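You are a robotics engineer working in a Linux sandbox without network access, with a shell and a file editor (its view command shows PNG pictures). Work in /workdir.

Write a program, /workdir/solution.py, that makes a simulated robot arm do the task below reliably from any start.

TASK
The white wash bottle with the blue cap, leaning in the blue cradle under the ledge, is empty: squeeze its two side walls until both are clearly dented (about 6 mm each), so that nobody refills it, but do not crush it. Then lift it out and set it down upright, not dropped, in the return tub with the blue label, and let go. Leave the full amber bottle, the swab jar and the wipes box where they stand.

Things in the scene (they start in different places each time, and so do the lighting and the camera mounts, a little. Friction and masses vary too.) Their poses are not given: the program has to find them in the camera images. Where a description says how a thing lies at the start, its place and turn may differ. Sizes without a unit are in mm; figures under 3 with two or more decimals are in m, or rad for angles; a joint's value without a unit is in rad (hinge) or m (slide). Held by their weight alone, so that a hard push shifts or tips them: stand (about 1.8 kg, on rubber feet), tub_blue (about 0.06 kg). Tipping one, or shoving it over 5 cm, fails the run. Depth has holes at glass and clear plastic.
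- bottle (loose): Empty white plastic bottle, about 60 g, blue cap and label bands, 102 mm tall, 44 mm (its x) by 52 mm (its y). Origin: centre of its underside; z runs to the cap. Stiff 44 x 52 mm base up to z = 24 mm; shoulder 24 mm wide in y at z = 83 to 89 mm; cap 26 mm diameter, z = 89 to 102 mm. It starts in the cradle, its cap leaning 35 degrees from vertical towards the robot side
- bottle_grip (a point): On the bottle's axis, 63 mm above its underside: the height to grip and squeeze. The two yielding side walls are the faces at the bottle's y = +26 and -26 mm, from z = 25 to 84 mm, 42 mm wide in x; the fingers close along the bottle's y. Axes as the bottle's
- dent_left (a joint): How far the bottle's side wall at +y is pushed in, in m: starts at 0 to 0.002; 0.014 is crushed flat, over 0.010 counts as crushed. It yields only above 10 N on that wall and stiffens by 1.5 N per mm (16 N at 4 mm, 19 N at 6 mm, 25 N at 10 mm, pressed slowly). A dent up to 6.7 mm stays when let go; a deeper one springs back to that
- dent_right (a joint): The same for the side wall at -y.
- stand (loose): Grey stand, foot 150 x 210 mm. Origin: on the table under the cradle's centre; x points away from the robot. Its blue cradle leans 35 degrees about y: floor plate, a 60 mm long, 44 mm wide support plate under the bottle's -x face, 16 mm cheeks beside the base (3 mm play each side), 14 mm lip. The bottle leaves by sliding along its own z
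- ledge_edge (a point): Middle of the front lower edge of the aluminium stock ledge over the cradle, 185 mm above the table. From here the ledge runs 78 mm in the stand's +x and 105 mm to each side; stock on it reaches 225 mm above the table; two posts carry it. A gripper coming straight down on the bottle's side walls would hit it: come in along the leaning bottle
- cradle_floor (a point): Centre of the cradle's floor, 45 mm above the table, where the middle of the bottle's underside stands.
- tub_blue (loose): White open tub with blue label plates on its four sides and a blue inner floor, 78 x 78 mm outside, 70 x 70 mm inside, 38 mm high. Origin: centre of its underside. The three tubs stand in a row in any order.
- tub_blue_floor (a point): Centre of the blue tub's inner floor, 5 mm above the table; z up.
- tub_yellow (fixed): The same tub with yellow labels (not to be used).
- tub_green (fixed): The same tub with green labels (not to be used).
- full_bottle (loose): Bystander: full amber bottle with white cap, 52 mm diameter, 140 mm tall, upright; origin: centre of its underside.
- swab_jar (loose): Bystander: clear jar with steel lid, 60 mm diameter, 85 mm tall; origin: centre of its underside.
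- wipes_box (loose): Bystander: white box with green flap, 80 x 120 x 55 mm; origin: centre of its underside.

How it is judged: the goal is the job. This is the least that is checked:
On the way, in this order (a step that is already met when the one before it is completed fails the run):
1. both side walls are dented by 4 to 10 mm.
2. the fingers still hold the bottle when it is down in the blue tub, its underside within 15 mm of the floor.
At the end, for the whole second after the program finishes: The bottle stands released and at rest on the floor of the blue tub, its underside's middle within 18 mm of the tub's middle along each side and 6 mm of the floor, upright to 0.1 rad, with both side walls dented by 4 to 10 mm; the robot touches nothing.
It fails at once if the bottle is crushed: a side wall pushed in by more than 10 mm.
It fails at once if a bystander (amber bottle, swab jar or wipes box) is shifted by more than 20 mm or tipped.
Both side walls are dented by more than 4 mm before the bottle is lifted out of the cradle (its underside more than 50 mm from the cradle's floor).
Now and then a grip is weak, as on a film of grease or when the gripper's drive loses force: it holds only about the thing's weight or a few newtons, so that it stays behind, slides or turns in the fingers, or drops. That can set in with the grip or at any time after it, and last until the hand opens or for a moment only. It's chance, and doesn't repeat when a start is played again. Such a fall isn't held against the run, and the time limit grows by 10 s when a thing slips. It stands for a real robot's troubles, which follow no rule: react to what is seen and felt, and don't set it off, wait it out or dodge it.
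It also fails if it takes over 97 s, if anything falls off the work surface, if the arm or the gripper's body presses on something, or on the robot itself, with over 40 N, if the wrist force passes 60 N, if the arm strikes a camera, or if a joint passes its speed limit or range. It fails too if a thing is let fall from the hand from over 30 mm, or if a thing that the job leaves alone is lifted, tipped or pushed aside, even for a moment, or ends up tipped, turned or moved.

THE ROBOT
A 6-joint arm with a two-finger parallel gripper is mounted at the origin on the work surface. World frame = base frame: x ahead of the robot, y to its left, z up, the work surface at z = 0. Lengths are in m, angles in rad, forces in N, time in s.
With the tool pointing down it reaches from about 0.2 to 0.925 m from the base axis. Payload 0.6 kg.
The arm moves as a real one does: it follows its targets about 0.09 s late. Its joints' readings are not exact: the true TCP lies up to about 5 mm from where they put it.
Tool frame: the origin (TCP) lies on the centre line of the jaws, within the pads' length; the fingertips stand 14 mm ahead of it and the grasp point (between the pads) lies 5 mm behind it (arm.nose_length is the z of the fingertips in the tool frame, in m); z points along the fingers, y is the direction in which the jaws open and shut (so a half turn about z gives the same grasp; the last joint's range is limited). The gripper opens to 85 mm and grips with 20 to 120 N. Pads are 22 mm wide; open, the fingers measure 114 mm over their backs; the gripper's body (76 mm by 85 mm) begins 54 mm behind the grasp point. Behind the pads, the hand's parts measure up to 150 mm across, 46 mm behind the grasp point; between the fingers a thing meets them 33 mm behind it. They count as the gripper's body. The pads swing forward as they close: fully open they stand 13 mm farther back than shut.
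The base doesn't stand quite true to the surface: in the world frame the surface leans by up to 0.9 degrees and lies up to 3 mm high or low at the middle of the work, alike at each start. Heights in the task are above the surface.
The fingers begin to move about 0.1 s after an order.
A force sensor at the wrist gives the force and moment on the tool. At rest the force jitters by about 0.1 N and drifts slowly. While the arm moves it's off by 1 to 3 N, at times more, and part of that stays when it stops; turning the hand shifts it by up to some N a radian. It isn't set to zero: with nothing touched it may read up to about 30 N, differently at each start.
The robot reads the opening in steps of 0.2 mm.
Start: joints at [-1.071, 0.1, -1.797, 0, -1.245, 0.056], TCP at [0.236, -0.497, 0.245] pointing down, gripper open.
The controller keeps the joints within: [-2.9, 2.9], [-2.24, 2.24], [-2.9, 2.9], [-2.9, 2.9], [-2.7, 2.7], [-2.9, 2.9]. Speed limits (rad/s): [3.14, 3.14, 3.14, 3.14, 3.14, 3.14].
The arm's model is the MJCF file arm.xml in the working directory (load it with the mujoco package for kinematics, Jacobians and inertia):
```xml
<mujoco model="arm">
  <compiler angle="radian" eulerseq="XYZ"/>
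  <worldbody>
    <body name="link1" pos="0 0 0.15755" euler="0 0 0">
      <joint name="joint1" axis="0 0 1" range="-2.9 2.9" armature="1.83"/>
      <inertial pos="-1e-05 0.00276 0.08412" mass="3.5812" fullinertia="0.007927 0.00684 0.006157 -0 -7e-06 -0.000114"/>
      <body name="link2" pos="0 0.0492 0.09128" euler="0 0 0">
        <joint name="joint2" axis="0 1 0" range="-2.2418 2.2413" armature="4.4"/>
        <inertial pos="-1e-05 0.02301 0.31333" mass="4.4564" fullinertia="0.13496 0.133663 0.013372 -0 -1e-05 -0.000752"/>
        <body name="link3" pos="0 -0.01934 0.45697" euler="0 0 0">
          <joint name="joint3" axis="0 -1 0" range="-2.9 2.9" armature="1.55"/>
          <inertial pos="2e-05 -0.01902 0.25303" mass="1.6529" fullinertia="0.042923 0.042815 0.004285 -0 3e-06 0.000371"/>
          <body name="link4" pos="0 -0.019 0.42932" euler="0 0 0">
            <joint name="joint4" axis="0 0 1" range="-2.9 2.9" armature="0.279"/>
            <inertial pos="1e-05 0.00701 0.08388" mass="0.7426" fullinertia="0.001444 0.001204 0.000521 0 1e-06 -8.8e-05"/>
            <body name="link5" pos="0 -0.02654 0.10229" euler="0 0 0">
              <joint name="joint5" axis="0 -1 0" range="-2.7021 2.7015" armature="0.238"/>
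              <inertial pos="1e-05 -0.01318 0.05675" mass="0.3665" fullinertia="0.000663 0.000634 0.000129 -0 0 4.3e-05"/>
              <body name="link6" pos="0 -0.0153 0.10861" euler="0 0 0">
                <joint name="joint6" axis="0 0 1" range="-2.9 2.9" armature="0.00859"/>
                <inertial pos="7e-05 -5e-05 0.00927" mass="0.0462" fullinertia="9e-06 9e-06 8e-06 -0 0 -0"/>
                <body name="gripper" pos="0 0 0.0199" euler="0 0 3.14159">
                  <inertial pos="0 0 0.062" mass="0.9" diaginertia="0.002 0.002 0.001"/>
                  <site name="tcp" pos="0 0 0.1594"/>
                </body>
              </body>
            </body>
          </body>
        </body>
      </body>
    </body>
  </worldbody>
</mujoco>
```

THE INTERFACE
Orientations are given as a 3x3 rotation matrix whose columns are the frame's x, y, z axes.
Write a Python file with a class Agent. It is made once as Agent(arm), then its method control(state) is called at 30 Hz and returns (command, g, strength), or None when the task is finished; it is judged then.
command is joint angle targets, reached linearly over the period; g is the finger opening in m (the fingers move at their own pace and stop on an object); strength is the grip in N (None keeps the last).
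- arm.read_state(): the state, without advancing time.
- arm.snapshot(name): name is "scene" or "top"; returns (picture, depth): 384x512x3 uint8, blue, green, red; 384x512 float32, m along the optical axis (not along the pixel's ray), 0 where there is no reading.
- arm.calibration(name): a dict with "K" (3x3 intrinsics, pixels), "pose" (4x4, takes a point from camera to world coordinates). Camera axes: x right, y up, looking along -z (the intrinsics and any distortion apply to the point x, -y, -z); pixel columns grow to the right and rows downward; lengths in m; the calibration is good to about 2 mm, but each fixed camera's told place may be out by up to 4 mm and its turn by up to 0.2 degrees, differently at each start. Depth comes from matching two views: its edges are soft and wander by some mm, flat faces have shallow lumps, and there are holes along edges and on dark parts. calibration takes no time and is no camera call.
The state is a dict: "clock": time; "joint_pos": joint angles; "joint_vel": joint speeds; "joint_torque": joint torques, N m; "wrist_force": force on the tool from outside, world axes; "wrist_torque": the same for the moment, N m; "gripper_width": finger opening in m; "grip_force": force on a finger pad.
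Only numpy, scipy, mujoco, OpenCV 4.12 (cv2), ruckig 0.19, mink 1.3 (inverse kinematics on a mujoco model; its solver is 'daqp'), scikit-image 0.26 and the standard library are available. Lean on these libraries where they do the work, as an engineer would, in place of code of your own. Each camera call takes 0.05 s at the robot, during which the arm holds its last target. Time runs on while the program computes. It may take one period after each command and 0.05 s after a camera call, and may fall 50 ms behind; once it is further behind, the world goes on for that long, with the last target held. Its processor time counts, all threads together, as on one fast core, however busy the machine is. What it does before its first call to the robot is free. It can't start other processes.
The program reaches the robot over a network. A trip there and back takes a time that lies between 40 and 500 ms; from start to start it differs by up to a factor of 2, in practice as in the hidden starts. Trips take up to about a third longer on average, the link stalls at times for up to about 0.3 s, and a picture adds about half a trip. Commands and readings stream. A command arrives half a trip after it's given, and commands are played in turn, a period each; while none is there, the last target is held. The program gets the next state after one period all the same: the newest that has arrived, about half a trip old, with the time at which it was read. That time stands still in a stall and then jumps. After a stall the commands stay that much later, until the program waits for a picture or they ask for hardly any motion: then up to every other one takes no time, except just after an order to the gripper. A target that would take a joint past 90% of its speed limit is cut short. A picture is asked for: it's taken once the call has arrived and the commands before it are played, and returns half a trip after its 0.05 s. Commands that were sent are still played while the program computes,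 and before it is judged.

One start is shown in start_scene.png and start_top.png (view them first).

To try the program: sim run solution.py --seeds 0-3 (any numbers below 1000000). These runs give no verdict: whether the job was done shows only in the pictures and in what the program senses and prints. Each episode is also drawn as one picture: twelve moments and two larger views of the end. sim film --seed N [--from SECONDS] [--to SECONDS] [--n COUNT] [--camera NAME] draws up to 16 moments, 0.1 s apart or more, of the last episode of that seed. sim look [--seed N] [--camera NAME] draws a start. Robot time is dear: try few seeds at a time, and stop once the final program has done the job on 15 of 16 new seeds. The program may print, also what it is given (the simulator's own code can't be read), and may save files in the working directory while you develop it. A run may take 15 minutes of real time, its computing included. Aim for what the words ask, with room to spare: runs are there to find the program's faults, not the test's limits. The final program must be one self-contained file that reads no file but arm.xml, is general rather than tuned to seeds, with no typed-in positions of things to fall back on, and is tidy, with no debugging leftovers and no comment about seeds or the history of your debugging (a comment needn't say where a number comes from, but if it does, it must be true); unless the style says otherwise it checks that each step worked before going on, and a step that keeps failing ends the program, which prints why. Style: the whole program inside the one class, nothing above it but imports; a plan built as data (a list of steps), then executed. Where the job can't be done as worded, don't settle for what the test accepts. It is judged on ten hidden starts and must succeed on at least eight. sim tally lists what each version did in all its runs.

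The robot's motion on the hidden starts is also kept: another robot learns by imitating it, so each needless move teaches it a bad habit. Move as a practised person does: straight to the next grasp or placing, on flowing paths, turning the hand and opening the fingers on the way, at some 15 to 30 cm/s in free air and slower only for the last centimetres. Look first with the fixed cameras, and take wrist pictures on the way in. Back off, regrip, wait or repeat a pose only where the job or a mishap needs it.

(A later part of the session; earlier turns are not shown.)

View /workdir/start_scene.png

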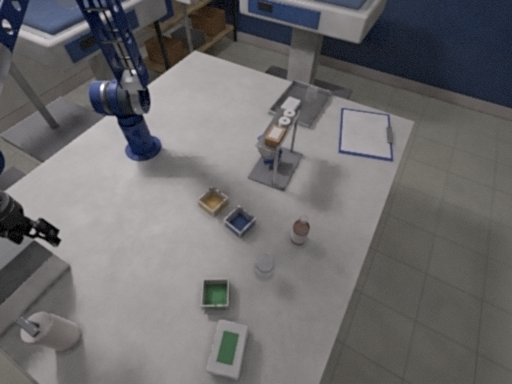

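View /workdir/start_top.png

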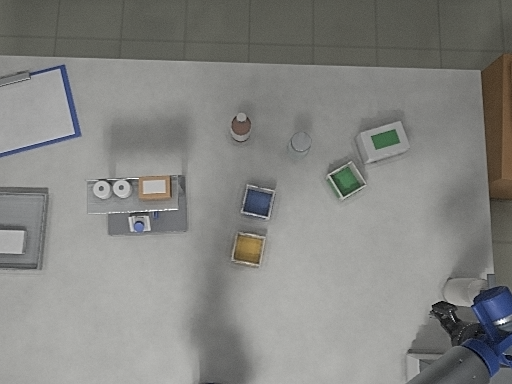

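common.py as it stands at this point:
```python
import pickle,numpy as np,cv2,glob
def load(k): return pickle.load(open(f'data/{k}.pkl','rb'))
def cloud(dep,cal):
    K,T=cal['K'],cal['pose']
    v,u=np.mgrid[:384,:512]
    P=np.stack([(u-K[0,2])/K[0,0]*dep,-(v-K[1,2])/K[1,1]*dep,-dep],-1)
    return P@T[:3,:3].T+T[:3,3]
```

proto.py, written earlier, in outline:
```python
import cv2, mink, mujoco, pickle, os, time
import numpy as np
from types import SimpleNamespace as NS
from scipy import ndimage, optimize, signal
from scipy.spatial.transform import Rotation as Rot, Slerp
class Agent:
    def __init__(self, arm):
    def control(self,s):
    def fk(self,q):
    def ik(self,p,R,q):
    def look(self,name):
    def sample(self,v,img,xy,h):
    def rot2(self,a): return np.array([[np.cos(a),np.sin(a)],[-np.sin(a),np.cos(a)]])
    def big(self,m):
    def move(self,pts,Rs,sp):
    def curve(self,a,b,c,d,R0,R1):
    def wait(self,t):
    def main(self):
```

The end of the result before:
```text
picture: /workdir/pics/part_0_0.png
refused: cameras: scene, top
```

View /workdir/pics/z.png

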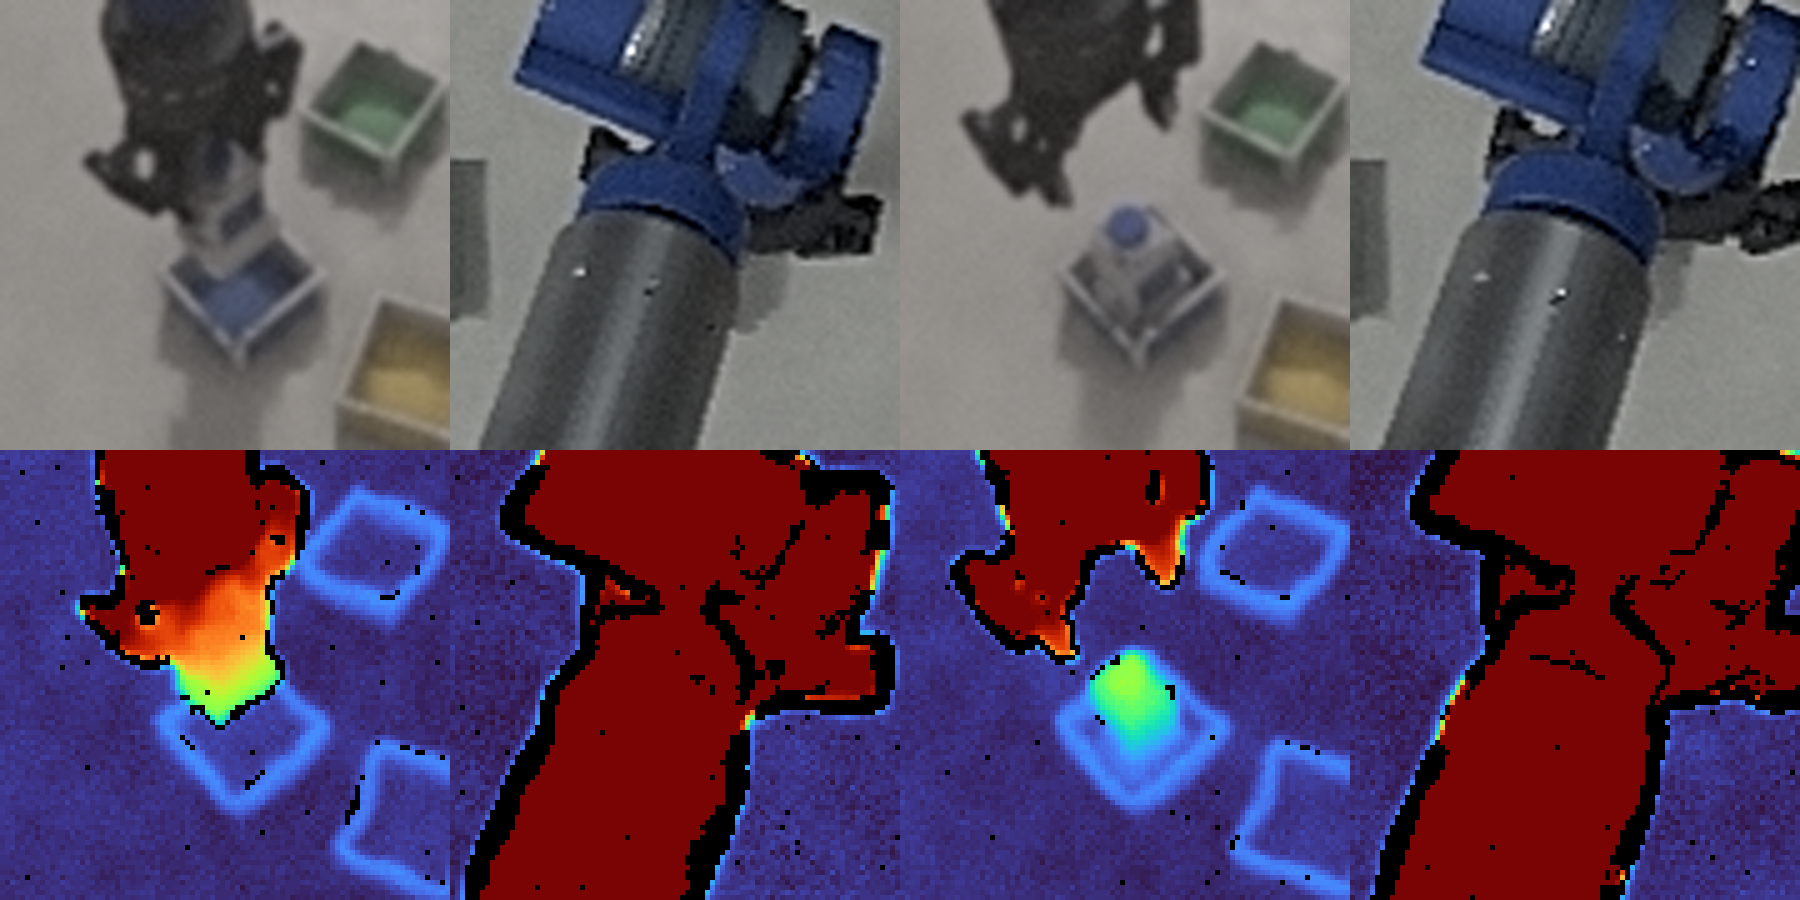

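```bash
cd /workdir; cat > p2.py <<'E'
from common import *
from proto import *
class Arm:
    def __init__(s,d): s.d=d;s.i=0
    def snapshot(s,n): return s.d[n][s.i]
    def calibration(s,n): return s.d[n+'_cal']
np.set_printoptions(precision=1,suppress=True)
for k in range(8):
    d=load(k);a=Agent(Arm(d));a.q=np.zeros(6);v=a.look('top');s=a.look('scene')
    f=d['top'][0][0].astype('f4');sat=(f.max(2)-f.min(2))/(f.max(2)+20)
    work=np.hypot(v.P[...,0],v.P[...,1]);work=(work>.3)&(work<.8)&(abs(v.P[...,1]+.1)<.3)
    L,n=ndimage.label(ndimage.binary_opening((sat>.2)&(abs(v.H)<.03)&work,np.ones((9,9))))
    e=np.linspace(-.85,.85,15);sq=np.concatenate([np.c_[np.ones(15),e]@a.rot2(k*np.pi/2) for k in range(4)])
    def fit(v,tc,ys,w,rng):
        def cost(x):
            A,b,d=[a.sample(v,v.gray,x[:2]+r*sq@a.rot2(x[2]),.038) for r in (.037,.037-w,.037+w)];return -np.minimum(A-b,A-d).mean()
        x=min((np.r_[tc+[i,j],y] for i in rng for j in rng for y in ys),key=cost)
        r=optimize.minimize(cost,x,method='Nelder-Mead',options=dict(initial_simplex=x+np.r_[[[0,0,0]],np.diag([.002,.002,.05])]));return r.x,r.fun
    o=[]
    for i in range(1,n+1):
        tc=v.P[L==i].mean(0)[:2];t,c=fit(v,tc,np.radians(np.arange(-45,45,7.5)),.005,np.arange(-.008,.009,.002))
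        u,c2=fit(s,t[:2],[t[2]],.006,np.arange(-.016,.017,.002))
        def dp(v):
            m=(v.H>.012)&(v.H<.045)&(abs((v.P[...,:2]-t[:2])@a.rot2(t[2]).T).max(-1)<.052);Q=v.P[m][:,:2]
            def res(x): return abs((Q-x)@a.rot2(t[2]).T).max(1)-.037
            return optimize.least_squares(res,t[:2],loss='soft_l1',f_scale=.003).x
        print(k,t[:2]*1e3,round(c),(u-t)*[1e3,1e3,57],round(c2),'depth top',(dp(v)-t[:2])*1e3,'scene',(dp(s)-t[:2])*1e3)
E
python p2.py
```

```text
0 [542.8  -5.5] -62 [ 4.1 -6.9  0.3] -5 depth top [-0.9 -2.2] scene [ 4.6 -7.2]
0 [ 525.9 -394.4] -13 [13.  -6.4  0.4] -1 depth top [ 8.4 -5.6] scene [12.1 -6.5]
0 [ 470.9 -236.3] -48 [14.   6.3 -1.2] -1 depth top [ 2.  -1.8] scene [ 6.8 -6.2]
1 [ 571.5 -216.9] -52 [-4.3  0.1 -0.2] -25 depth top [ 0.4 -3.1] scene [-2.8 -0.6]
1 [522.9 -97.8] -59 [-3.3 -0.4 -0.2] -12 depth top [ 0.7 -0.9] scene [-3.  -1.6]
2 [ 471.6 -132.9] -58 [0.3 4.4 0. ] -16 depth top [-1.5 -1.6] scene [-1.2  3. ]
2 [465.9   9.1] -88 [0.2 5.  0.1] -21 depth top [-0.5  1.3] scene [-1.3  3.4]
2 [ 380.4 -238. ] -53 [0.2 3.3 0. ] -13 depth top [-1.6 -3.7] scene [0.  1.7]
3 [ 628.7 -222.7] -37 [ 1.1  0.5 -0.2] -8 depth top [ 1.7 -0.2] scene [ 1.2 -0.4]
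3 [ 501. -230.] -57 [ 0.7  0.8 -0. ] -15 depth top [ 1.3 -3.2] scene [ 2.3 -0.4]
3 [498.2 -68.8] -65 [0.3 0.8 0.3] -7 depth top [ 0.2 -0.9] scene [ 1.2 -1.1]
4 [ 596.6 -204.4] -38 [-0.3  1.9  0.6] 0 depth top [-2.3 -2.5] scene [ 1.5 -1.1]
4 [ 467.9 -111.7] -53 [-1.4  0.4  0.4] -9 depth top [-0.4 -0.3] scene [ 0.9 -0.5]
4 [ 385.9 -241.5] -47 [-1.1 -0.4 -0.9] -5 depth top [-1.4 -2.5] scene [-0.7 -1.9]
5 [ 645.2 -219.3] -53 [-0.5 -0.8  0.3] -13 depth top [ 0.8 -1.4] scene [ 0.4 -0.8]
5 [ 543.  -294.9] -53 [-0.4 -0.7  1. ] -16 depth top [ 0.1 -1.8] scene [ 0.7 -1.1]
5 [496.1 -99.8] -41 [-2.2 -0.6 -0.5] -4 depth top [ 1.4 -1.7] scene [-0.5 -0.2]
6 [ 564.1 -264.1] -51 [-0.8 -1.1  1. ] -9 depth top [ 1.9 -2.4] scene [ 0.5 -2.4]
6 [447.9 -10.7] -29 [-1.3 -1.1  0. ] -4 depth top [ 0.5 -1.2] scene [-0.8 -1. ]
6 [ 336.1 -287.6] -44 [-3.2 -0.6 -1. ] 1 depth top [-0.4 -1.8] scene [-0.7 -1.3]
7 [ 540.9 -228. ] -60 [2.9 1.4 0.7] -12 depth top [-0.1 -1.2] scene [1.2 0. ]
7 [492.   47.3] -81 [ 2.7  0.3 -0.2] -11 depth top [-0.2 -0.2] scene [ 0.8 -0.5]
7 [ 430.4 -281.5] -65 [1.8 1.9 0.2] -16 depth top [-0.5 -1.2] scene [1.1 0.5]
```

```bash
cd /workdir; cat > solution.py <<'E'
from collections import Counter
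from itertools import product
from types import SimpleNamespace

import mink
import mujoco
import numpy as np
from scipy import ndimage, optimize, signal
from scipy.spatial import KDTree
from scipy.spatial.transform import Rotation, Slerp


class Agent:
    """Dents the empty wash bottle in its cradle and stands it in the blue tub.

    Poses are 4x4 matrices; units are m, rad, N and s. Each step is a generator
    that yields once per control period and raises StepFailed if its check fails.
    """

    class StepFailed(Exception):
        pass

    PERIOD = 1 / 30
    MAX_FAILURES = 3        # of any one step
    UP = np.array([0.0, 0.0, 1.0])

    LEAN = np.radians(35)
    CRADLE_HEIGHT = 0.045
    LEDGE_HEIGHT = 0.187
    BOTTLE_WIDTH = 0.052
    CAP_Z = 0.096           # middle of the cap, along the bottle
    GRIP_Z = 0.067          # TCP along the bottle; keeps the cap clear of the palm
    TUB_FLOOR = 0.005
    TUB_RIM = 0.038
    RIM_HALF = 0.037        # from the tub's middle to the middle of its rim

    STRENGTH = 20.0         # about what a 6 mm dent takes; too little to crush
    OPEN = 0.082
    SQUEEZED = 0.0385       # two 6 mm dents and the give of the pads
    RELEASED = 0.066

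    FAST = 0.28
    TURN_RATE = 1.1
    STANDOFF = 0.065        # straight run into and out of a grasp
    HOVER = 0.08            # underside above the tub's floor before lowering
    MARGIN = 0.025          # clearance wanted in free air

    def __init__(self, arm):
        self.arm = arm
        self.model = mujoco.MjModel.from_xml_path("arm.xml")
        self.kinematics = mink.Configuration(self.model)
        self.tcp_task = mink.FrameTask("tcp", "site", 1.0, 0.3)
        self.state = None
        self.joints = None      # commanded joint angles
        self.opening = self.OPEN
        self.shift = {"top": np.zeros(2), "scene": np.zeros(2)}
        self.dented = False
        self.runner = self.execute(self.build_plan())

    # ------------------------------------------------------------------ plan

    def build_plan(self):
        """Rows of (step, steps that replace the rest of the plan if it fails)."""
        deliver = [self.carry, self.check_hold, self.lower, self.release, self.check_result]
        pick = [self.reach, self.squeeze] + deliver
        fetch = [self.find_again] + pick
        remedies = {
            self.survey: [self.survey] + pick,
            self.squeeze: [self.reopen, self.squeeze] + deliver,
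            self.release: [self.release, self.check_result],
            self.back_out: fetch,
        }
        self.remedy = lambda step: remedies.get(step, fetch)
        return [self.survey] + pick

    def execute(self, plan):
        failures = Counter()
        while plan:
            step, *plan = plan
            self.step_name = step.__name__
            try:
                yield from step()
            except self.StepFailed as why:
                print(f"{self.state['clock']:.1f} s: {step.__name__} failed: {why}")
                failures[step] += 1
                if failures[step] >= self.MAX_FAILURES:
                    print(f"Giving up: {step.__name__} keeps failing.")
                    return
                plan = self.remedy(step)
        print("Done: the dented bottle stands in the blue tub.")

    def control(self, state):
        self.state = state
        if self.joints is None:
            self.joints = np.array(state["joint_pos"])
        try:
            next(self.runner)
        except StopIteration:
            return None
        return self.joints.copy(), self.opening, self.STRENGTH

    def require(self, condition, why):
        if not condition:
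            raise self.StepFailed(why)

    # ----------------------------------------------------------------- steps

    def survey(self):
        """Finds the table, the tub, the bottle and the obstacles in both cameras."""
        self.first = {name: self.look(name) for name in self.shift}
        top, scene = self.first["top"], self.first["scene"]
        self.table = (top.plane + scene.plane) / 2
        tub = self.find_tub(top)
        # The cameras' mounting errors are independent: meet halfway between them.
        apart = self.fit_rim(scene, tub)[:2] - self.fit_rim(top, tub)[:2]
        self.shift["top"] = self.shift["top"] + apart / 2
        self.shift["scene"] = self.shift["scene"] - apart / 2
        for name, view in self.first.items():
            self.place_view(view, name)
        self.tub = self.tub_pose(tub + np.r_[apart / 2, 0])
        self.cradled = self.bottle = self.find_cradled_bottle(top)
        self.clutter = self.find_clutter(top)
        yield

    def reach(self):
        """Comes in along the tool's axis until the pads stand beside the bottle's walls."""
        grasp, path = self.plan_grasp()
        self.opening = self.OPEN
        self.hold = np.linalg.inv(grasp) @ self.bottle
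        self.hold_is_sure = self.bottle is self.cradled
        near = self.moved(grasp, -0.015 * grasp[:3, 2])
        rest = self.state["wrist_force"].copy()
        clear = yield from self.move(
            [(pose, self.FAST) for pose in path] + [(near, 0.13), (grasp, 0.05)],
            stop=lambda: np.linalg.norm(self.state["wrist_force"] - rest) > 20)
        self.require(clear, "the hand met something on its way in")

    def squeeze(self):
        """Closes on the walls; the hand gives way so that both are loaded alike."""
        start, offset = self.commanded(), np.zeros(3)
        rest, peak, steady, overtime = None, 0.0, 0, 0.0
        while steady < 4:
            self.require(overtime < 3.0, f"the fingers stop at {self.state['gripper_width'] * 1e3:.1f} mm "
                                         f"with {self.state['grip_force']:.1f} N")
            if rest is None and (self.arrived() or self.state["gripper_width"] < 0.072):
                rest = self.state["wrist_force"].copy()
            force = np.zeros(3) if rest is None else (self.state["wrist_force"] - rest) @ start[:3, :3]
            one_sided = abs(force[1]) > 2.0
            if one_sided:
                offset[1] += np.sign(force[1]) * 0.004 * self.PERIOD
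            if force[2] < -8.0:
                offset[2] -= 0.002 * self.PERIOD
            if self.opening > self.SQUEEZED and not one_sided:
                closing = (0.04 if self.opening > 0.064 else 0.013) * self.PERIOD
                self.opening = max(self.opening - closing, self.SQUEEZED)
                # The pads swing forward as they close; draw back so as not to ram the bottle.
                if self.opening < self.BOTTLE_WIDTH:
                    offset[2] -= 0.2 * closing
            else:
                overtime += self.PERIOD * (0.4 if one_sided else 1.0)
            self.command(self.moved(start, start[:3, :3] @ offset))
            yield
            width, grip = self.state["gripper_width"], self.state["grip_force"]
            peak = max(peak, grip - abs(force[1]) / 2)
            firm = self.opening == self.SQUEEZED and grip > 8 and not one_sided
            deep = self.dented or (peak > 17.5 and width < self.SQUEEZED + 0.0015)
            steady = steady + 1 if firm and deep else 0
        if not self.dented:
            print(f"Squeezed to {width * 1e3:.1f} mm with {peak:.1f} N on each wall.")
        self.dented = True

    def reopen(self):
        self.opening = self.OPEN - 0.008
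        yield from self.wait_until(lambda: self.state["gripper_width"] > self.opening - 0.003,
                                   "the fingers do not open")

    def carry(self):
        """Draws the bottle out and brings it upright over the tub."""
        start = self.commanded()
        way_out = self.way_out()
        free, out = self.moved(start, 0.015 * way_out), self.moved(start, self.STANDOFF * way_out)
        path = self.plan_delivery(out, way_out)
        held = yield from self.move([(free, 0.06), (out, 0.15)] + [(pose, self.FAST) for pose in path],
                                    stop=self.empty_handed())
        self.require(held, "the bottle slipped out of the fingers")

    def check_hold(self):
        """Looks at how the bottle hangs in the fingers, and allows for it if it has slipped."""
        view = self.look("scene")
        yield
        slip = self.find_slip(view)
        turn, slide = Rotation.from_matrix(slip[:3, :3]).magnitude(), np.linalg.norm(slip[:3, 3])
        if turn > 0.15 or slide > 0.007:
            print(f"The bottle has turned {turn:.2f} rad and slid {slide * 1e3:.0f} mm in the fingers.")
            self.hold, self.hold_is_sure = slip @ self.hold, False
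            hover, _ = self.placings(self.commanded())[0]
            held = yield from self.move([(hover, 0.12)], stop=self.empty_handed())
            self.require(held, "the bottle slipped out of the fingers")

    def lower(self):
        """Goes down into the tub until the wrist feels the floor."""
        hover, rest = self.commanded(), self.state["wrist_force"].copy()
        empty, rim = self.empty_handed(), self.TUB_RIM - self.TUB_FLOOR
        if self.hold_is_sure:
            legs = [(rim + 0.01, 0.12), (0.009, 0.06), (-0.02, 0.006)]
        else:
            legs = [(rim + 0.01, 0.08), (rim - 0.008, 0.009), (0.013, 0.03), (-0.03, 0.006)]

        def underside():
            return (self.measured() @ self.hold)[2, 3] - self.tub[2, 3]

        def touching():
            return self.state["wrist_force"][2] - rest[2] > (3.0 if underside() < 0.012 else 6.0)

        down = [(self.moved(hover, (height - self.HOVER) * self.UP), speed) for height, speed in legs]
        missed = yield from self.move(down, stop=lambda: touching() or empty(), brake=False)
        self.require(self.state["grip_force"] > 0.1, "the bottle slipped out of the fingers")
        self.require(not missed, "the tub's floor was not felt")
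        height = underside()
        self.command(self.measured())
        self.require(height < 0.02, f"the bottle met something {height * 1e3:.0f} mm above the floor")

    def release(self):
        self.opening = self.RELEASED
        yield from self.wait_until(lambda: self.state["gripper_width"] > self.RELEASED - 0.008,
                                   "the fingers do not open")
        start = self.commanded()
        out = self.moved(start, -0.05 * start[:3, 2])
        yield from self.move([(out, 0.15), (self.moved(out, 0.06 * self.UP), 0.2)])

    def check_result(self):
        """The cap must stand at its full height over the middle of the tub."""
        view = self.look("scene")
        yield
        local = self.in_frame(self.tub, view.points)
        top = local[view.valid & (np.abs(local[..., :2]).max(-1) < 0.045) & (np.abs(local[..., 2] - 0.102) < 0.012)]
        self.require(len(top) > 15 and np.abs(top[:, :2].mean(0)).max() < 0.018,
                     "the bottle does not stand in the tub")

    def back_out(self):
        yield

    def find_again(self):
        yield
        raise self.StepFailed("todo")

    # ---------------------------------------------------------------- vision

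    def look(self, name):
        picture, depth = self.arm.snapshot(name)
        calibration = self.arm.calibration(name)
        K, camera = calibration["K"], calibration["pose"]
        row, column = np.indices(depth.shape)
        rays = np.stack([(column - K[0, 2]) / K[0, 0], (K[1, 2] - row) / K[1, 1], -np.ones(depth.shape)], -1)
        raw = (rays * depth[..., None]) @ camera[:3, :3].T + camera[:3, 3]
        radius = np.hypot(raw[..., 0], raw[..., 1])
        valid = (depth > 0) & (radius > 0.18) & (radius < 0.95) & (raw[..., 0] > 0.1) & (raw[..., 2] > -0.03)

        flat = raw[valid & (raw[..., 2] < 0.025) & (radius < 0.8) & (np.abs(raw[..., 1]) < 0.4)][::5]
        self.require(len(flat) > 500, f"the {name} camera does not see the table")
        for _ in range(4):
            terms = np.c_[flat[:, :2], np.ones(len(flat))]
            plane = np.linalg.lstsq(terms, flat[:, 2], rcond=None)[0]
            error = flat[:, 2] - terms @ plane
            flat = flat[np.abs(error) < 2.5 * error.std()]

        colour = picture.astype(float)
        step = ndimage.maximum_filter(depth, 3) - ndimage.minimum_filter(np.where(depth > 0, depth, np.inf), 3)
        view = SimpleNamespace(
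            K=K, camera=camera, plane=plane, depth=depth, raw=raw, valid=valid, smooth=step < 0.03,
            height=raw[..., 2] - raw[..., :2] @ plane[:2] - plane[2], gray=colour.mean(2),
            blue=(colour[..., 0] - colour[..., 2]) / (colour[..., 0] + colour[..., 2] + 20))
        self.place_view(view, name)
        return view

    def place_view(self, view, name):
        """Gives a view its world points, on the table and in the place both cameras agree on."""
        view.shift = self.shift[name]
        xy = view.raw[..., :2] + view.shift
        table = getattr(self, "table", view.plane)
        view.points = np.dstack([xy, xy @ table[:2] + table[2] + view.height])

    def brightness(self, view, xy, height):
        """The picture's brightness at points a given height above the table."""
        xy = xy - view.shift
        z = xy @ view.plane[:2] + view.plane[2] + height
        x, y, z = np.moveaxis(self.in_frame(view.camera, np.concatenate([xy, z[..., None]], -1)), -1, 0)
        K = view.K
        return ndimage.map_coordinates(view.gray, [K[1, 2] + K[1, 1] * y / z, K[0, 2] - K[0, 0] * x / z], order=1)

    def largest_blob(self, mask, thickness, what):
        labels, count = ndimage.label(ndimage.binary_opening(mask, np.ones((thickness, thickness))))
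        self.require(count, f"{what} is not to be seen")
        return labels == np.bincount(labels.ravel())[1:].argmax() + 1

    def find_tub(self, top):
        """The blue tub's (x, y, yaw): found by its floor, then fitted to its rim."""
        floor = self.largest_blob(top.valid & (top.blue > 0.08) & (top.height < 0.035), 8, "the blue tub")
        rough = self.fit_rim(top, np.r_[top.points[floor].mean(0)[:2], 0.0])
        side = np.c_[np.ones(15), np.linspace(-0.85, 0.85, 15)]
        square = np.concatenate([side @ self.axes(k * np.pi / 2) for k in range(4)])

        def dullness(tub):
            inner, rim, outer = (self.brightness(top, tub[:2] + (self.RIM_HALF + out) * square @ self.axes(tub[2]),
                                                 self.TUB_RIM) for out in (-0.005, 0, 0.005))
            return -np.minimum(rim - inner, rim - outer).mean()

        span = np.array([0.004, 0.004, 0.12])
        start = min((rough + span * k for k in product((-0.6, 0, 0.6), repeat=3)), key=dullness)
        simplex = start + np.vstack([np.zeros(3), np.diag(span / 3)])
        return optimize.minimize(dullness, start, method="Nelder-Mead",
                                 options={"initial_simplex": simplex, "xatol": 5e-4, "fatol": 0.1}).x

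    def fit_rim(self, view, guess):
        """Fits a square to the raised depth points round a tub near guess = (x, y, yaw)."""
        xy = view.points[view.valid & (view.height > 0.012) & (view.height < 0.045)][:, :2]
        xy = xy[np.linalg.norm(xy - guess[:2], axis=1) < 0.063]
        self.require(len(xy) > 40, "the tub's rim is not to be seen")

        def off_rim(tub):
            return np.abs((xy - tub[:2]) @ self.axes(tub[2]).T).max(1) - self.RIM_HALF

        fits = [optimize.least_squares(off_rim, guess + [0, 0, turn], loss="cauchy", f_scale=0.004,
                                       x_scale=[1, 1, 25]) for turn in (0, np.pi / 4)]
        return min(fits, key=lambda fit: fit.cost).x

    def tub_pose(self, tub):
        return self.pose(self.above_table(tub[:2], self.TUB_FLOOR), Rotation.from_euler("z", tub[2]).as_matrix())

    def find_cradled_bottle(self, top):
        """The leaning bottle: its place from the cap, its heading from the ledge's front edge."""
        cap_height = self.CRADLE_HEIGHT + self.CAP_Z * np.cos(self.LEAN)
        level = top.valid & (np.abs(top.height - cap_height - 0.005) < 0.018)
        blob = self.largest_blob(level & (top.blue > 0.06), 3, "the bottle's cap")
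        ray = top.raw[blob].mean(0) - top.camera[:3, 3]
        cap = top.points[blob].mean(0)[:2] + ray[:2] / ray[2] * (cap_height - top.height[blob].mean())

        ledge = top.points[top.valid & (top.height > 0.17) & (top.height < 0.24)][:, :2]
        ledge = ledge[np.linalg.norm(ledge - cap, axis=1) < 0.2]
        self.require(len(ledge) > 1000, "there is no ledge beside the blue cap")
        ahead = np.linalg.eigh(np.cov(ledge.T))[1][:, 0]
        ahead *= np.sign(ahead @ (ledge.mean(0) - cap))
        strip = np.stack(np.meshgrid(np.arange(0.015, 0.04, 0.001), np.arange(-0.095, 0.095, 0.002), indexing="ij"), -1)

        def sharpness(yaw):
            patch = self.brightness(top, cap + strip @ self.axes(yaw), self.LEDGE_HEIGHT)
            return np.abs(np.gradient(patch, axis=0)).mean(1).max()

        yaw = max(np.arctan2(ahead[1], ahead[0]) + np.radians(np.arange(-4, 4.1, 0.25)), key=sharpness)
        turn = Rotation.from_euler("ZY", [yaw, -self.LEAN]).as_matrix()
        return self.pose(self.above_table(cap, cap_height) - self.CAP_Z * turn[:, 2], turn)

    def find_clutter(self, top):
        """Points on all that stands on the table, other than the arm and the bottle."""
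        seen = top.valid & top.smooth & (top.height > 0.015) & (top.height < 0.3)
        points, heights = top.points[seen], top.height[seen]
        keep = (self.bottle_distance(self.in_frame(self.bottle, points)) > 0.018) & ~self.on_arm(points)
        points, heights = points[keep], heights[keep]
        # All but the ledge is taken to be solid down to the table.
        below = [points[(heights < 0.165) & (heights > drop)] - drop * self.UP for drop in np.arange(0.02, 0.16, 0.02)]
        return KDTree(np.concatenate([points] + below))

    def on_arm(self, points):
        return KDTree(self.arm_outline(self.joints)).query(points, distance_upper_bound=0.09)[0] < np.inf

    def bottle_distance(self, local):
        """Signed distance of points in the bottle's frame from the dented bottle's surface."""
        def solid(beyond):
            return np.linalg.norm(np.maximum(beyond, 0), axis=-1) + np.minimum(beyond.max(-1), 0)

        boxes = [(0.012, (0.022, 0.026, 0.012)), (0.042, (0.022, 0.020, 0.042)), (0.0445, (0.022, 0.012, 0.0445))]
        parts = [solid(np.abs(local - z * self.UP) - half) for z, half in boxes]
        cap = np.stack([np.hypot(local[..., 0], local[..., 1]) - 0.013, np.abs(local[..., 2] - 0.08) - 0.022], -1)
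        return np.min(parts + [solid(cap)], axis=0)

    def find_slip(self, view):
        """How the bottle has slid and turned between the pads, as a motion in the tool frame."""
        local = self.in_frame(self.commanded(), view.points[view.valid & view.smooth & (view.height > 0.045)])
        x, y, z = local.T
        on_pad = (np.abs(x) < 0.016) & (z < 0.02) & (np.abs(y) > 0.012)
        local = local[(np.abs(y) < 0.034) & (z > -0.025) & (np.hypot(x, z) < 0.11) & ~on_pad]
        self.require(len(local) > 30, "the bottle is not to be seen in the hand")

        def motion(slip):
            return self.pose([slip[0], 0, slip[1]], Rotation.from_euler("y", slip[2]).as_matrix())

        def error(slip):
            return self.bottle_distance(self.in_frame(motion(slip) @ self.hold, local - [0, slip[3], 0]))

        fits = [optimize.least_squares(error, [0, 0, turn, 0], loss="soft_l1", f_scale=0.003, x_scale=[1, 1, 20, 1])
                for turn in (0, -0.5, 0.5)]
        self.fit = min(fits, key=lambda fit: fit.cost)
        return motion(self.fit.x)

    # -------------------------------------------------------------- planning

    def plan_grasp(self):
        """The grasp to take, and a path to the start of the straight run in."""
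        start = self.commanded()
        grasp = self.bottle @ self.pose(self.GRIP_Z * self.UP, np.diag([1.0, -1.0, -1.0]))
        before = self.moved(grasp, -self.STANDOFF * grasp[:3, 2])
        path = self.route(start, None, before, grasp[:3, 2], self.hand_spheres(self.OPEN))
        self.require(self.track(path + [grasp], self.joints) is not None, "the bottle is out of reach")
        return grasp, path

    def placings(self, start):
        """Tool poses that hold the bottle square over the tub, with their costs, best first."""
        options = []
        for quarter in range(4):
            upright = self.tub @ self.pose(np.zeros(3), Rotation.from_euler("z", quarter * np.pi / 2).as_matrix())
            down = upright @ np.linalg.inv(self.hold)
            hover = self.moved(down, self.HOVER * self.UP)
            room = self.clearance([down, hover], self.hand_spheres(self.RELEASED)).min()
            turn = Rotation.from_matrix(start[:3, :3].T @ hover[:3, :3]).magnitude()
            options.append((hover, turn + 150 * max(0.0, 0.012 - room)))
        return sorted(options, key=lambda option: option[1])

    def plan_delivery(self, start, heading):
        load = [np.r_[(self.hold @ [0, 0, z, 1])[:3], 0.033] for z in (0.02, 0.065)]
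        spheres = np.vstack([self.hand_spheres(self.SQUEEZED)] + load)
        for hover, _ in self.placings(start):
            path = self.route(start, heading, hover, -self.UP, spheres)
            if self.track(path + [self.moved(hover, -self.HOVER * self.UP)], self.joints) is not None:
                return path
        raise self.StepFailed("the tub is out of reach")

    def way_out(self):
        return self.bottle[:3, 2] if self.bottle is self.cradled else self.UP

    def route(self, start, leaving, goal, entering, spheres):
        """The shortest of a family of smooth curves that keeps the spheres clear of the clutter."""
        a, d = start[:3, 3], goal[:3, 3]
        span = np.linalg.norm(d - a)
        handle = min(0.07, span / 2)
        b = a + ((d - a) / 3 if leaving is None else handle * leaving)
        c = d - handle * entering
        s = (1 - np.cos(np.linspace(0, np.pi, 31)))[:, None] / 2
        curve = (1 - s) ** 3 * a + 3 * s * (1 - s) ** 2 * b + 3 * s ** 2 * (1 - s) * c + s ** 3 * d
        blend = Slerp([0, 1], Rotation.from_matrix([start[:3, :3], goal[:3, :3]]))
        turns = blend(np.clip(s ** 2 * (3 - 2 * s), 0, 1)[:, 0]).as_matrix()
        inward = -np.r_[(a + d)[:2], 0] / np.linalg.norm((a + d)[:2])
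        best = (np.inf, None)
        for rise, tuck in product((0, 0.03, 0.06, 0.1, 0.15), (0, 0.04, 0.08)):
            places = curve + 16 * (s * (1 - s)) ** 2 * (rise * self.UP + tuck * inward)
            length = np.linalg.norm(np.diff(places, axis=0), axis=1).sum()
            if length < best[0]:
                path = [self.pose(place, turn) for place, turn in zip(places, turns)]
                cost = length + 3 * np.maximum(self.MARGIN - self.clearance(path, spheres), 0).sum()
                best = min(best, (cost, path), key=lambda option: option[0])
        return best[1]

    @staticmethod
    def hand_spheres(opening):
        """Rows of (x, y, z, radius) in the tool frame that stand for the fingers, hand and wrist."""
        finger = [(0.007, 0.002, 0.011), (0.008, -0.014, 0.012), (0.012, -0.032, 0.014), (0.014, -0.052, 0.02)]
        fingers = [(0, side * (opening / 2 + y), z, radius) for side in (-1, 1) for y, z, radius in finger]
        body = [(0, 0, -0.095, 0.044), (0, 0, -0.14, 0.044), (0, 0, -0.21, 0.05), (0, 0, -0.29, 0.075)]
        return np.array(fingers + body)

    def clearance(self, poses, spheres):
        """For each tool pose, the least gap between the spheres and the clutter or the table."""
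        poses = np.array(poses)
        centres = np.einsum("nij,sj->nsi", poses[:, :3, :3], spheres[:, :3]) + poses[:, None, :3, 3]
        to_table = centres[..., 2] - centres[..., :2] @ self.table[:2] - self.table[2]
        to_clutter = self.clutter.query(centres, distance_upper_bound=0.11)[0]
        return (np.minimum(to_table, to_clutter) - spheres[:, 3]).min(1)

    def track(self, path, joints):
        """The joint angles at the end of a path, or None if the arm cannot follow it."""
        for pose in path:
            before, joints = joints, self.inverse(pose, joints)
            if (np.any(np.abs(joints) > self.model.jnt_range[:, 1] - 0.1) or np.abs(joints - before).max() > 0.8
                    or np.abs(self.forward(joints) - pose).max() > 0.005):
                return None
        return joints

    # ---------------------------------------------------------------- motion

    def move(self, legs, stop=lambda: False, brake=True):
        """Flows through legs of (pose, speed). Returns False if stop() cut the move short."""
        poses = np.array([self.commanded()] + [pose for pose, _ in legs])
        turns = Rotation.from_matrix(poses[:, :3, :3])
        durations = np.maximum(np.linalg.norm(np.diff(poses[:, :3, 3], axis=0), axis=1) / [speed for _, speed in legs],
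                               (turns[1:] * turns[:-1].inv()).magnitude() / self.TURN_RATE)
        times = np.r_[0, np.cumsum(durations + 1e-6)]
        ticks = np.minimum(np.arange(0, times[-1] + self.PERIOD, self.PERIOD), times[-1])
        quaternions = Slerp(times, turns)(ticks).as_quat()
        quaternions[1:] *= np.cumprod(np.sign((quaternions[1:] * quaternions[:-1]).sum(1)))[:, None]
        samples = np.column_stack([np.interp(ticks, times, axis) for axis in poses[:, :3, 3].T] + [quaternions])

        # A moving average over the samples eases the start, the corners and the stop.
        window = signal.windows.hann(15)[1:-1]
        recent = np.tile(samples[0], (len(window), 1))
        index, last, stopped = 0, len(samples) - 1, False
        while index < last + len(window) - 1:
            if not stopped and stop():
                if not brake:
                    return False
                stopped, last = True, min(index, last)
            index += 1
            recent = np.vstack([recent[1:], samples[min(index, last)]])
            mean = np.average(recent, axis=0, weights=window)
            self.command(self.pose(mean[:3], Rotation.from_quat(mean[3:]).as_matrix()))
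            yield
        return not stopped

    def wait_until(self, condition, why, seconds=2.5):
        for _ in range(round(seconds / self.PERIOD)):
            yield
            if condition():
                return
        raise self.StepFailed(why)

    def empty_handed(self):
        """A test, to be called each period, for the pads having felt nothing for a while."""
        last_felt = self.state["clock"]

        def test():
            nonlocal last_felt
            if self.state["grip_force"] > 0.1:
                last_felt = self.state["clock"]
            return self.state["grip_force"] <= 0.1 and self.state["clock"] - last_felt > 0.25
        return test

    def arrived(self):
        return np.linalg.norm(self.measured()[:3, 3] - self.commanded()[:3, 3]) < 0.0005

    def command(self, pose):
        self.joints = self.inverse(pose, self.joints)

    # -------------------------------------------------------------- geometry

    def commanded(self):
        return self.forward(self.joints)

    def measured(self):
        return self.forward(self.state["joint_pos"])

    def forward(self, joints):
        self.kinematics.update(joints)
        return self.kinematics.get_transform_frame_to_world("tcp", "site").as_matrix()

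    def inverse(self, pose, joints):
        self.kinematics.update(joints)
        self.tcp_task.set_target(mink.SE3.from_matrix(pose))
        for _ in range(3):
            step = mink.solve_ik(self.kinematics, [self.tcp_task], 1.0, "daqp", damping=1e-6, limits=[])
            self.kinematics.integrate_inplace(step, 1.0)
        return self.kinematics.q.copy()

    def arm_outline(self, joints):
        """Points along the arm's links, from the base to the TCP."""
        tcp = self.forward(joints)[:3, 3]
        corners = np.vstack([self.kinematics.data.xpos, tcp])
        return np.linspace(corners[:-1], corners[1:], 16).reshape(-1, 3)

    def above_table(self, xy, height):
        return np.r_[xy, xy @ self.table[:2] + self.table[2] + height]

    @staticmethod
    def pose(place, turn):
        pose = np.eye(4)
        pose[:3, :3], pose[:3, 3] = turn, place
        return pose

    @classmethod
    def moved(cls, pose, offset):
        return cls.pose(pose[:3, 3] + offset, pose[:3, :3])

    @staticmethod
    def in_frame(pose, points):
        return (points - pose[:3, 3]) @ pose[:3, :3]

    @staticmethod
    def axes(yaw):
        """Rows: the x and y directions of a frame turned by yaw in the plane."""
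        return np.array([[np.cos(yaw), np.sin(yaw)], [-np.sin(yaw), np.cos(yaw)]])
E
cat > devtail.py <<'E'

import pickle, os, time
Base=Agent
class Agent(Base):
    def __init__(s,arm):
        s.log=[];s.pics=[];s.step_name='';s.t0=time.time()
        class W:
            nose_length=arm.nose_length
            def snapshot(w,n):
                r=arm.snapshot(n);s.pics.append((s.step_name,n,r[0],r[1],arm.calibration(n),s.joints.copy()));return r
            def calibration(w,n): return arm.calibration(n)
            def read_state(w): return arm.read_state()
        s.notes=[]
        super().__init__(W())
    def find_slip(s,v):
        r=super().find_slip(v);print('slip',(s.fit.x*[1e3,1e3,57.3,1e3]).round(1),len(s.fit.fun),round(np.std(s.fit.fun)*1e3,1));s.notes.append((len(s.pics)-1,s.hold.copy()));return r
    def hook(s): pass
    def control(s,st):
        r=super().control(st)
        s.hook()
        if r is None:
            name=f"logs/{int(s.tub[0,3]*1e3)}_{int(s.tub[1,3]*1e3)}_{int(time.time())%10000}"
            pickle.dump((s.log,s.pics,dict(tub=s.tub,cradled=s.cradled,shift=s.shift,table=s.table,notes=s.notes)),open(name+'.pkl','wb'))
            L=s.log;lo=[l for l in L if l['tag']=='lower'];sq=[l for l in L if l['tag']=='squeeze'];ca=[l for l in L if l['tag']=='carry']
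            print(name,'shift',(s.shift['top']*1e3).round(1),'sq dy,dz',((sq[-1]['cmd']-sq[0]['cmd'])@sq[0]['R']*1e3).round(1)[1:] if sq else None,
              'gf',(round(min(l['grip_force'] for l in ca+lo),1),round(max(l['grip_force'] for l in L),1)) if ca else None,'wmin',round(min(l['gripper_width'] for l in L)*1e3,1),
              'touch',round(((s.forward(lo[-1]['joint_pos'])@s.hold)[2,3]-s.tub[2,3])*1e3,1) if lo else None)
            return None
        m=s.measured();s.log.append(dict(st,tag=s.step_name,g=s.opening,cmd=s.commanded()[:3,3],tcp=m[:3,3],R=m[:3,:3],q=s.joints.copy()))
        return s.joints.copy(),s.opening,r[2]
E
cat > off.py <<'E'
from common import *
import solution,time
np.set_printoptions(precision=3,suppress=True)
class Arm:
    def __init__(s,d): s.d=d;s.i=0
    def snapshot(s,n): return s.d[n][s.i]
    def calibration(s,n): return s.d[n+'_cal']
for k in range(8):
  for i in (0,1):
    d=load(k);arm=Arm(d);arm.i=i;a=solution.Agent(arm);t=time.time();a.control(d['state']);t1=time.time()
    g,p=a.plan_grasp();t2=time.time();a.hold=np.linalg.inv(g)@a.bottle;a.joints=a.track(p+[g],a.joints);q=a.joints
    p2=a.plan_delivery(p[-1],a.way_out());t3=time.time()
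    sp=np.vstack([a.hand_spheres(.04)]+[np.r_[(a.hold @ [0, 0, z, 1])[:3], 0.033] for z in (0.02, 0.065)])
    print(k,a.tub[:3,3],round(np.degrees(np.arctan2(a.tub[1,0],a.tub[0,0])),1),a.bottle[:3,3],round(np.degrees(np.arctan2(a.bottle[1,0],a.bottle[0,0])),1),a.shift['top']*1e3,np.array([t1-t,t2-t1,t3-t2]),'clr',a.clearance(p,a.hand_spheres(.082)).min().round(3),a.clearance(p2,sp).min().round(3),'zmax',max(x[2,3] for x in p2).round(3),q[3:])
E
python off.py
```

```text
0 [ 0.546 -0.008  0.002] 1.0 [0.671 0.179 0.041] 21.4 [ 3.22 -2.89] [0.141 0.008 0.03 ] clr 0.046 -0.001 zmax 0.197 [ 0.243 -0.238 -0.317]
0 [ 0.547 -0.009  0.002] 0.8 [0.672 0.179 0.041] 21.6 [ 3.797 -3.556] [0.166 0.007 0.024] clr 0.043 0.016 zmax 0.196 [ 0.254 -0.24  -0.333]
1 [ 0.57  -0.216  0.003] 79.8 [0.615 0.272 0.042] -3.2 [-1.155  1.076] [0.112 0.007 0.035] clr 0.04 0.019 zmax 0.198 [-0.977 -0.453  1.515]
1 [ 0.57  -0.215  0.003] -10.2 [0.616 0.273 0.042] -3.3 [-1.376  1.429] [0.143 0.007 0.039] clr 0.04 0.004 zmax 0.198 [-0.975 -0.455  1.515]
2 [0.466 0.01  0.004] 0.4 [0.608 0.222 0.042] 22.5 [-0.056  1.032] [0.143 0.007 0.016] clr 0.044 0.02 zmax 0.199 [-0.023 -0.191  0.029]
2 [0.466 0.01  0.004] 0.3 [0.608 0.223 0.042] 22.4 [0.196 1.247] [0.143 0.007 0.019] clr 0.041 0.018 zmax 0.199 [-0.033 -0.191  0.042]
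3 [ 0.502 -0.229  0.004] 75.6 [0.579 0.213 0.043] -15.4 [0.954 0.965] [0.141 0.007 0.022] clr 0.04 0.025 zmax 0.199 [-0.986 -0.571  1.71 ]
3 [ 0.502 -0.229  0.004] -14.4 [0.58  0.213 0.043] -15.5 [0.921 0.624] [0.145 0.007 0.036] clr 0.041 -0.008 zmax 0.199 [-0.986 -0.571  1.71 ]
4 [ 0.469 -0.112  0.   ] -7.8 [0.575 0.128 0.039] 7.1 [ 0.897 -0.484] [0.143 0.008 0.036] clr 0.041 -0.005 zmax 0.195 [-0.712 -0.176  0.869]
4 [ 0.469 -0.112  0.001] -7.7 [0.576 0.129 0.039] 7.3 [ 0.524 -0.721] [0.154 0.007 0.036] clr 0.039 -0.004 zmax 0.195 [-0.701 -0.175  0.856]
5 [ 0.544 -0.295  0.003] -1.5 [0.616 0.14  0.041] -28.5 [0.604 0.152] [0.15  0.007 0.035] clr 0.037 0.013 zmax 0.197 [-0.952 -0.644  1.773]
5 [ 0.544 -0.295  0.003] 88.5 [0.616 0.14  0.041] -28.8 [1.038 0.102] [0.149 0.007 0.034] clr 0.04 -0.009 zmax 0.197 [-0.951 -0.647  1.776]
6 [ 0.564 -0.265  0.005] 9.8 [0.701 0.092 0.043] 6.1 [-0.135 -0.473] [0.145 0.007 0.013] clr 0.042 0.026 zmax 0.199 [-0.262 -0.208  0.333]
6 [ 0.564 -0.265  0.005] 9.8 [0.701 0.091 0.043] 5.9 [-0.003 -0.751] [0.145 0.007 0.026] clr 0.043 -0.005 zmax 0.199 [-0.268 -0.209  0.341]
7 [0.493 0.047 0.004] 83.8 [0.678 0.16  0.042] -12.2 [ 0.835 -0.267] [0.14  0.007 0.025] clr 0.04 0.018 zmax 0.198 [-0.95  -0.434  1.451]
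7 [0.492 0.047 0.004] 83.7 [0.678 0.159 0.042] -12.1 [ 0.426 -0.105] [0.14  0.007 0.013] clr 0.039 0.024 zmax 0.199 [-0.95  -0.432  1.447]
```

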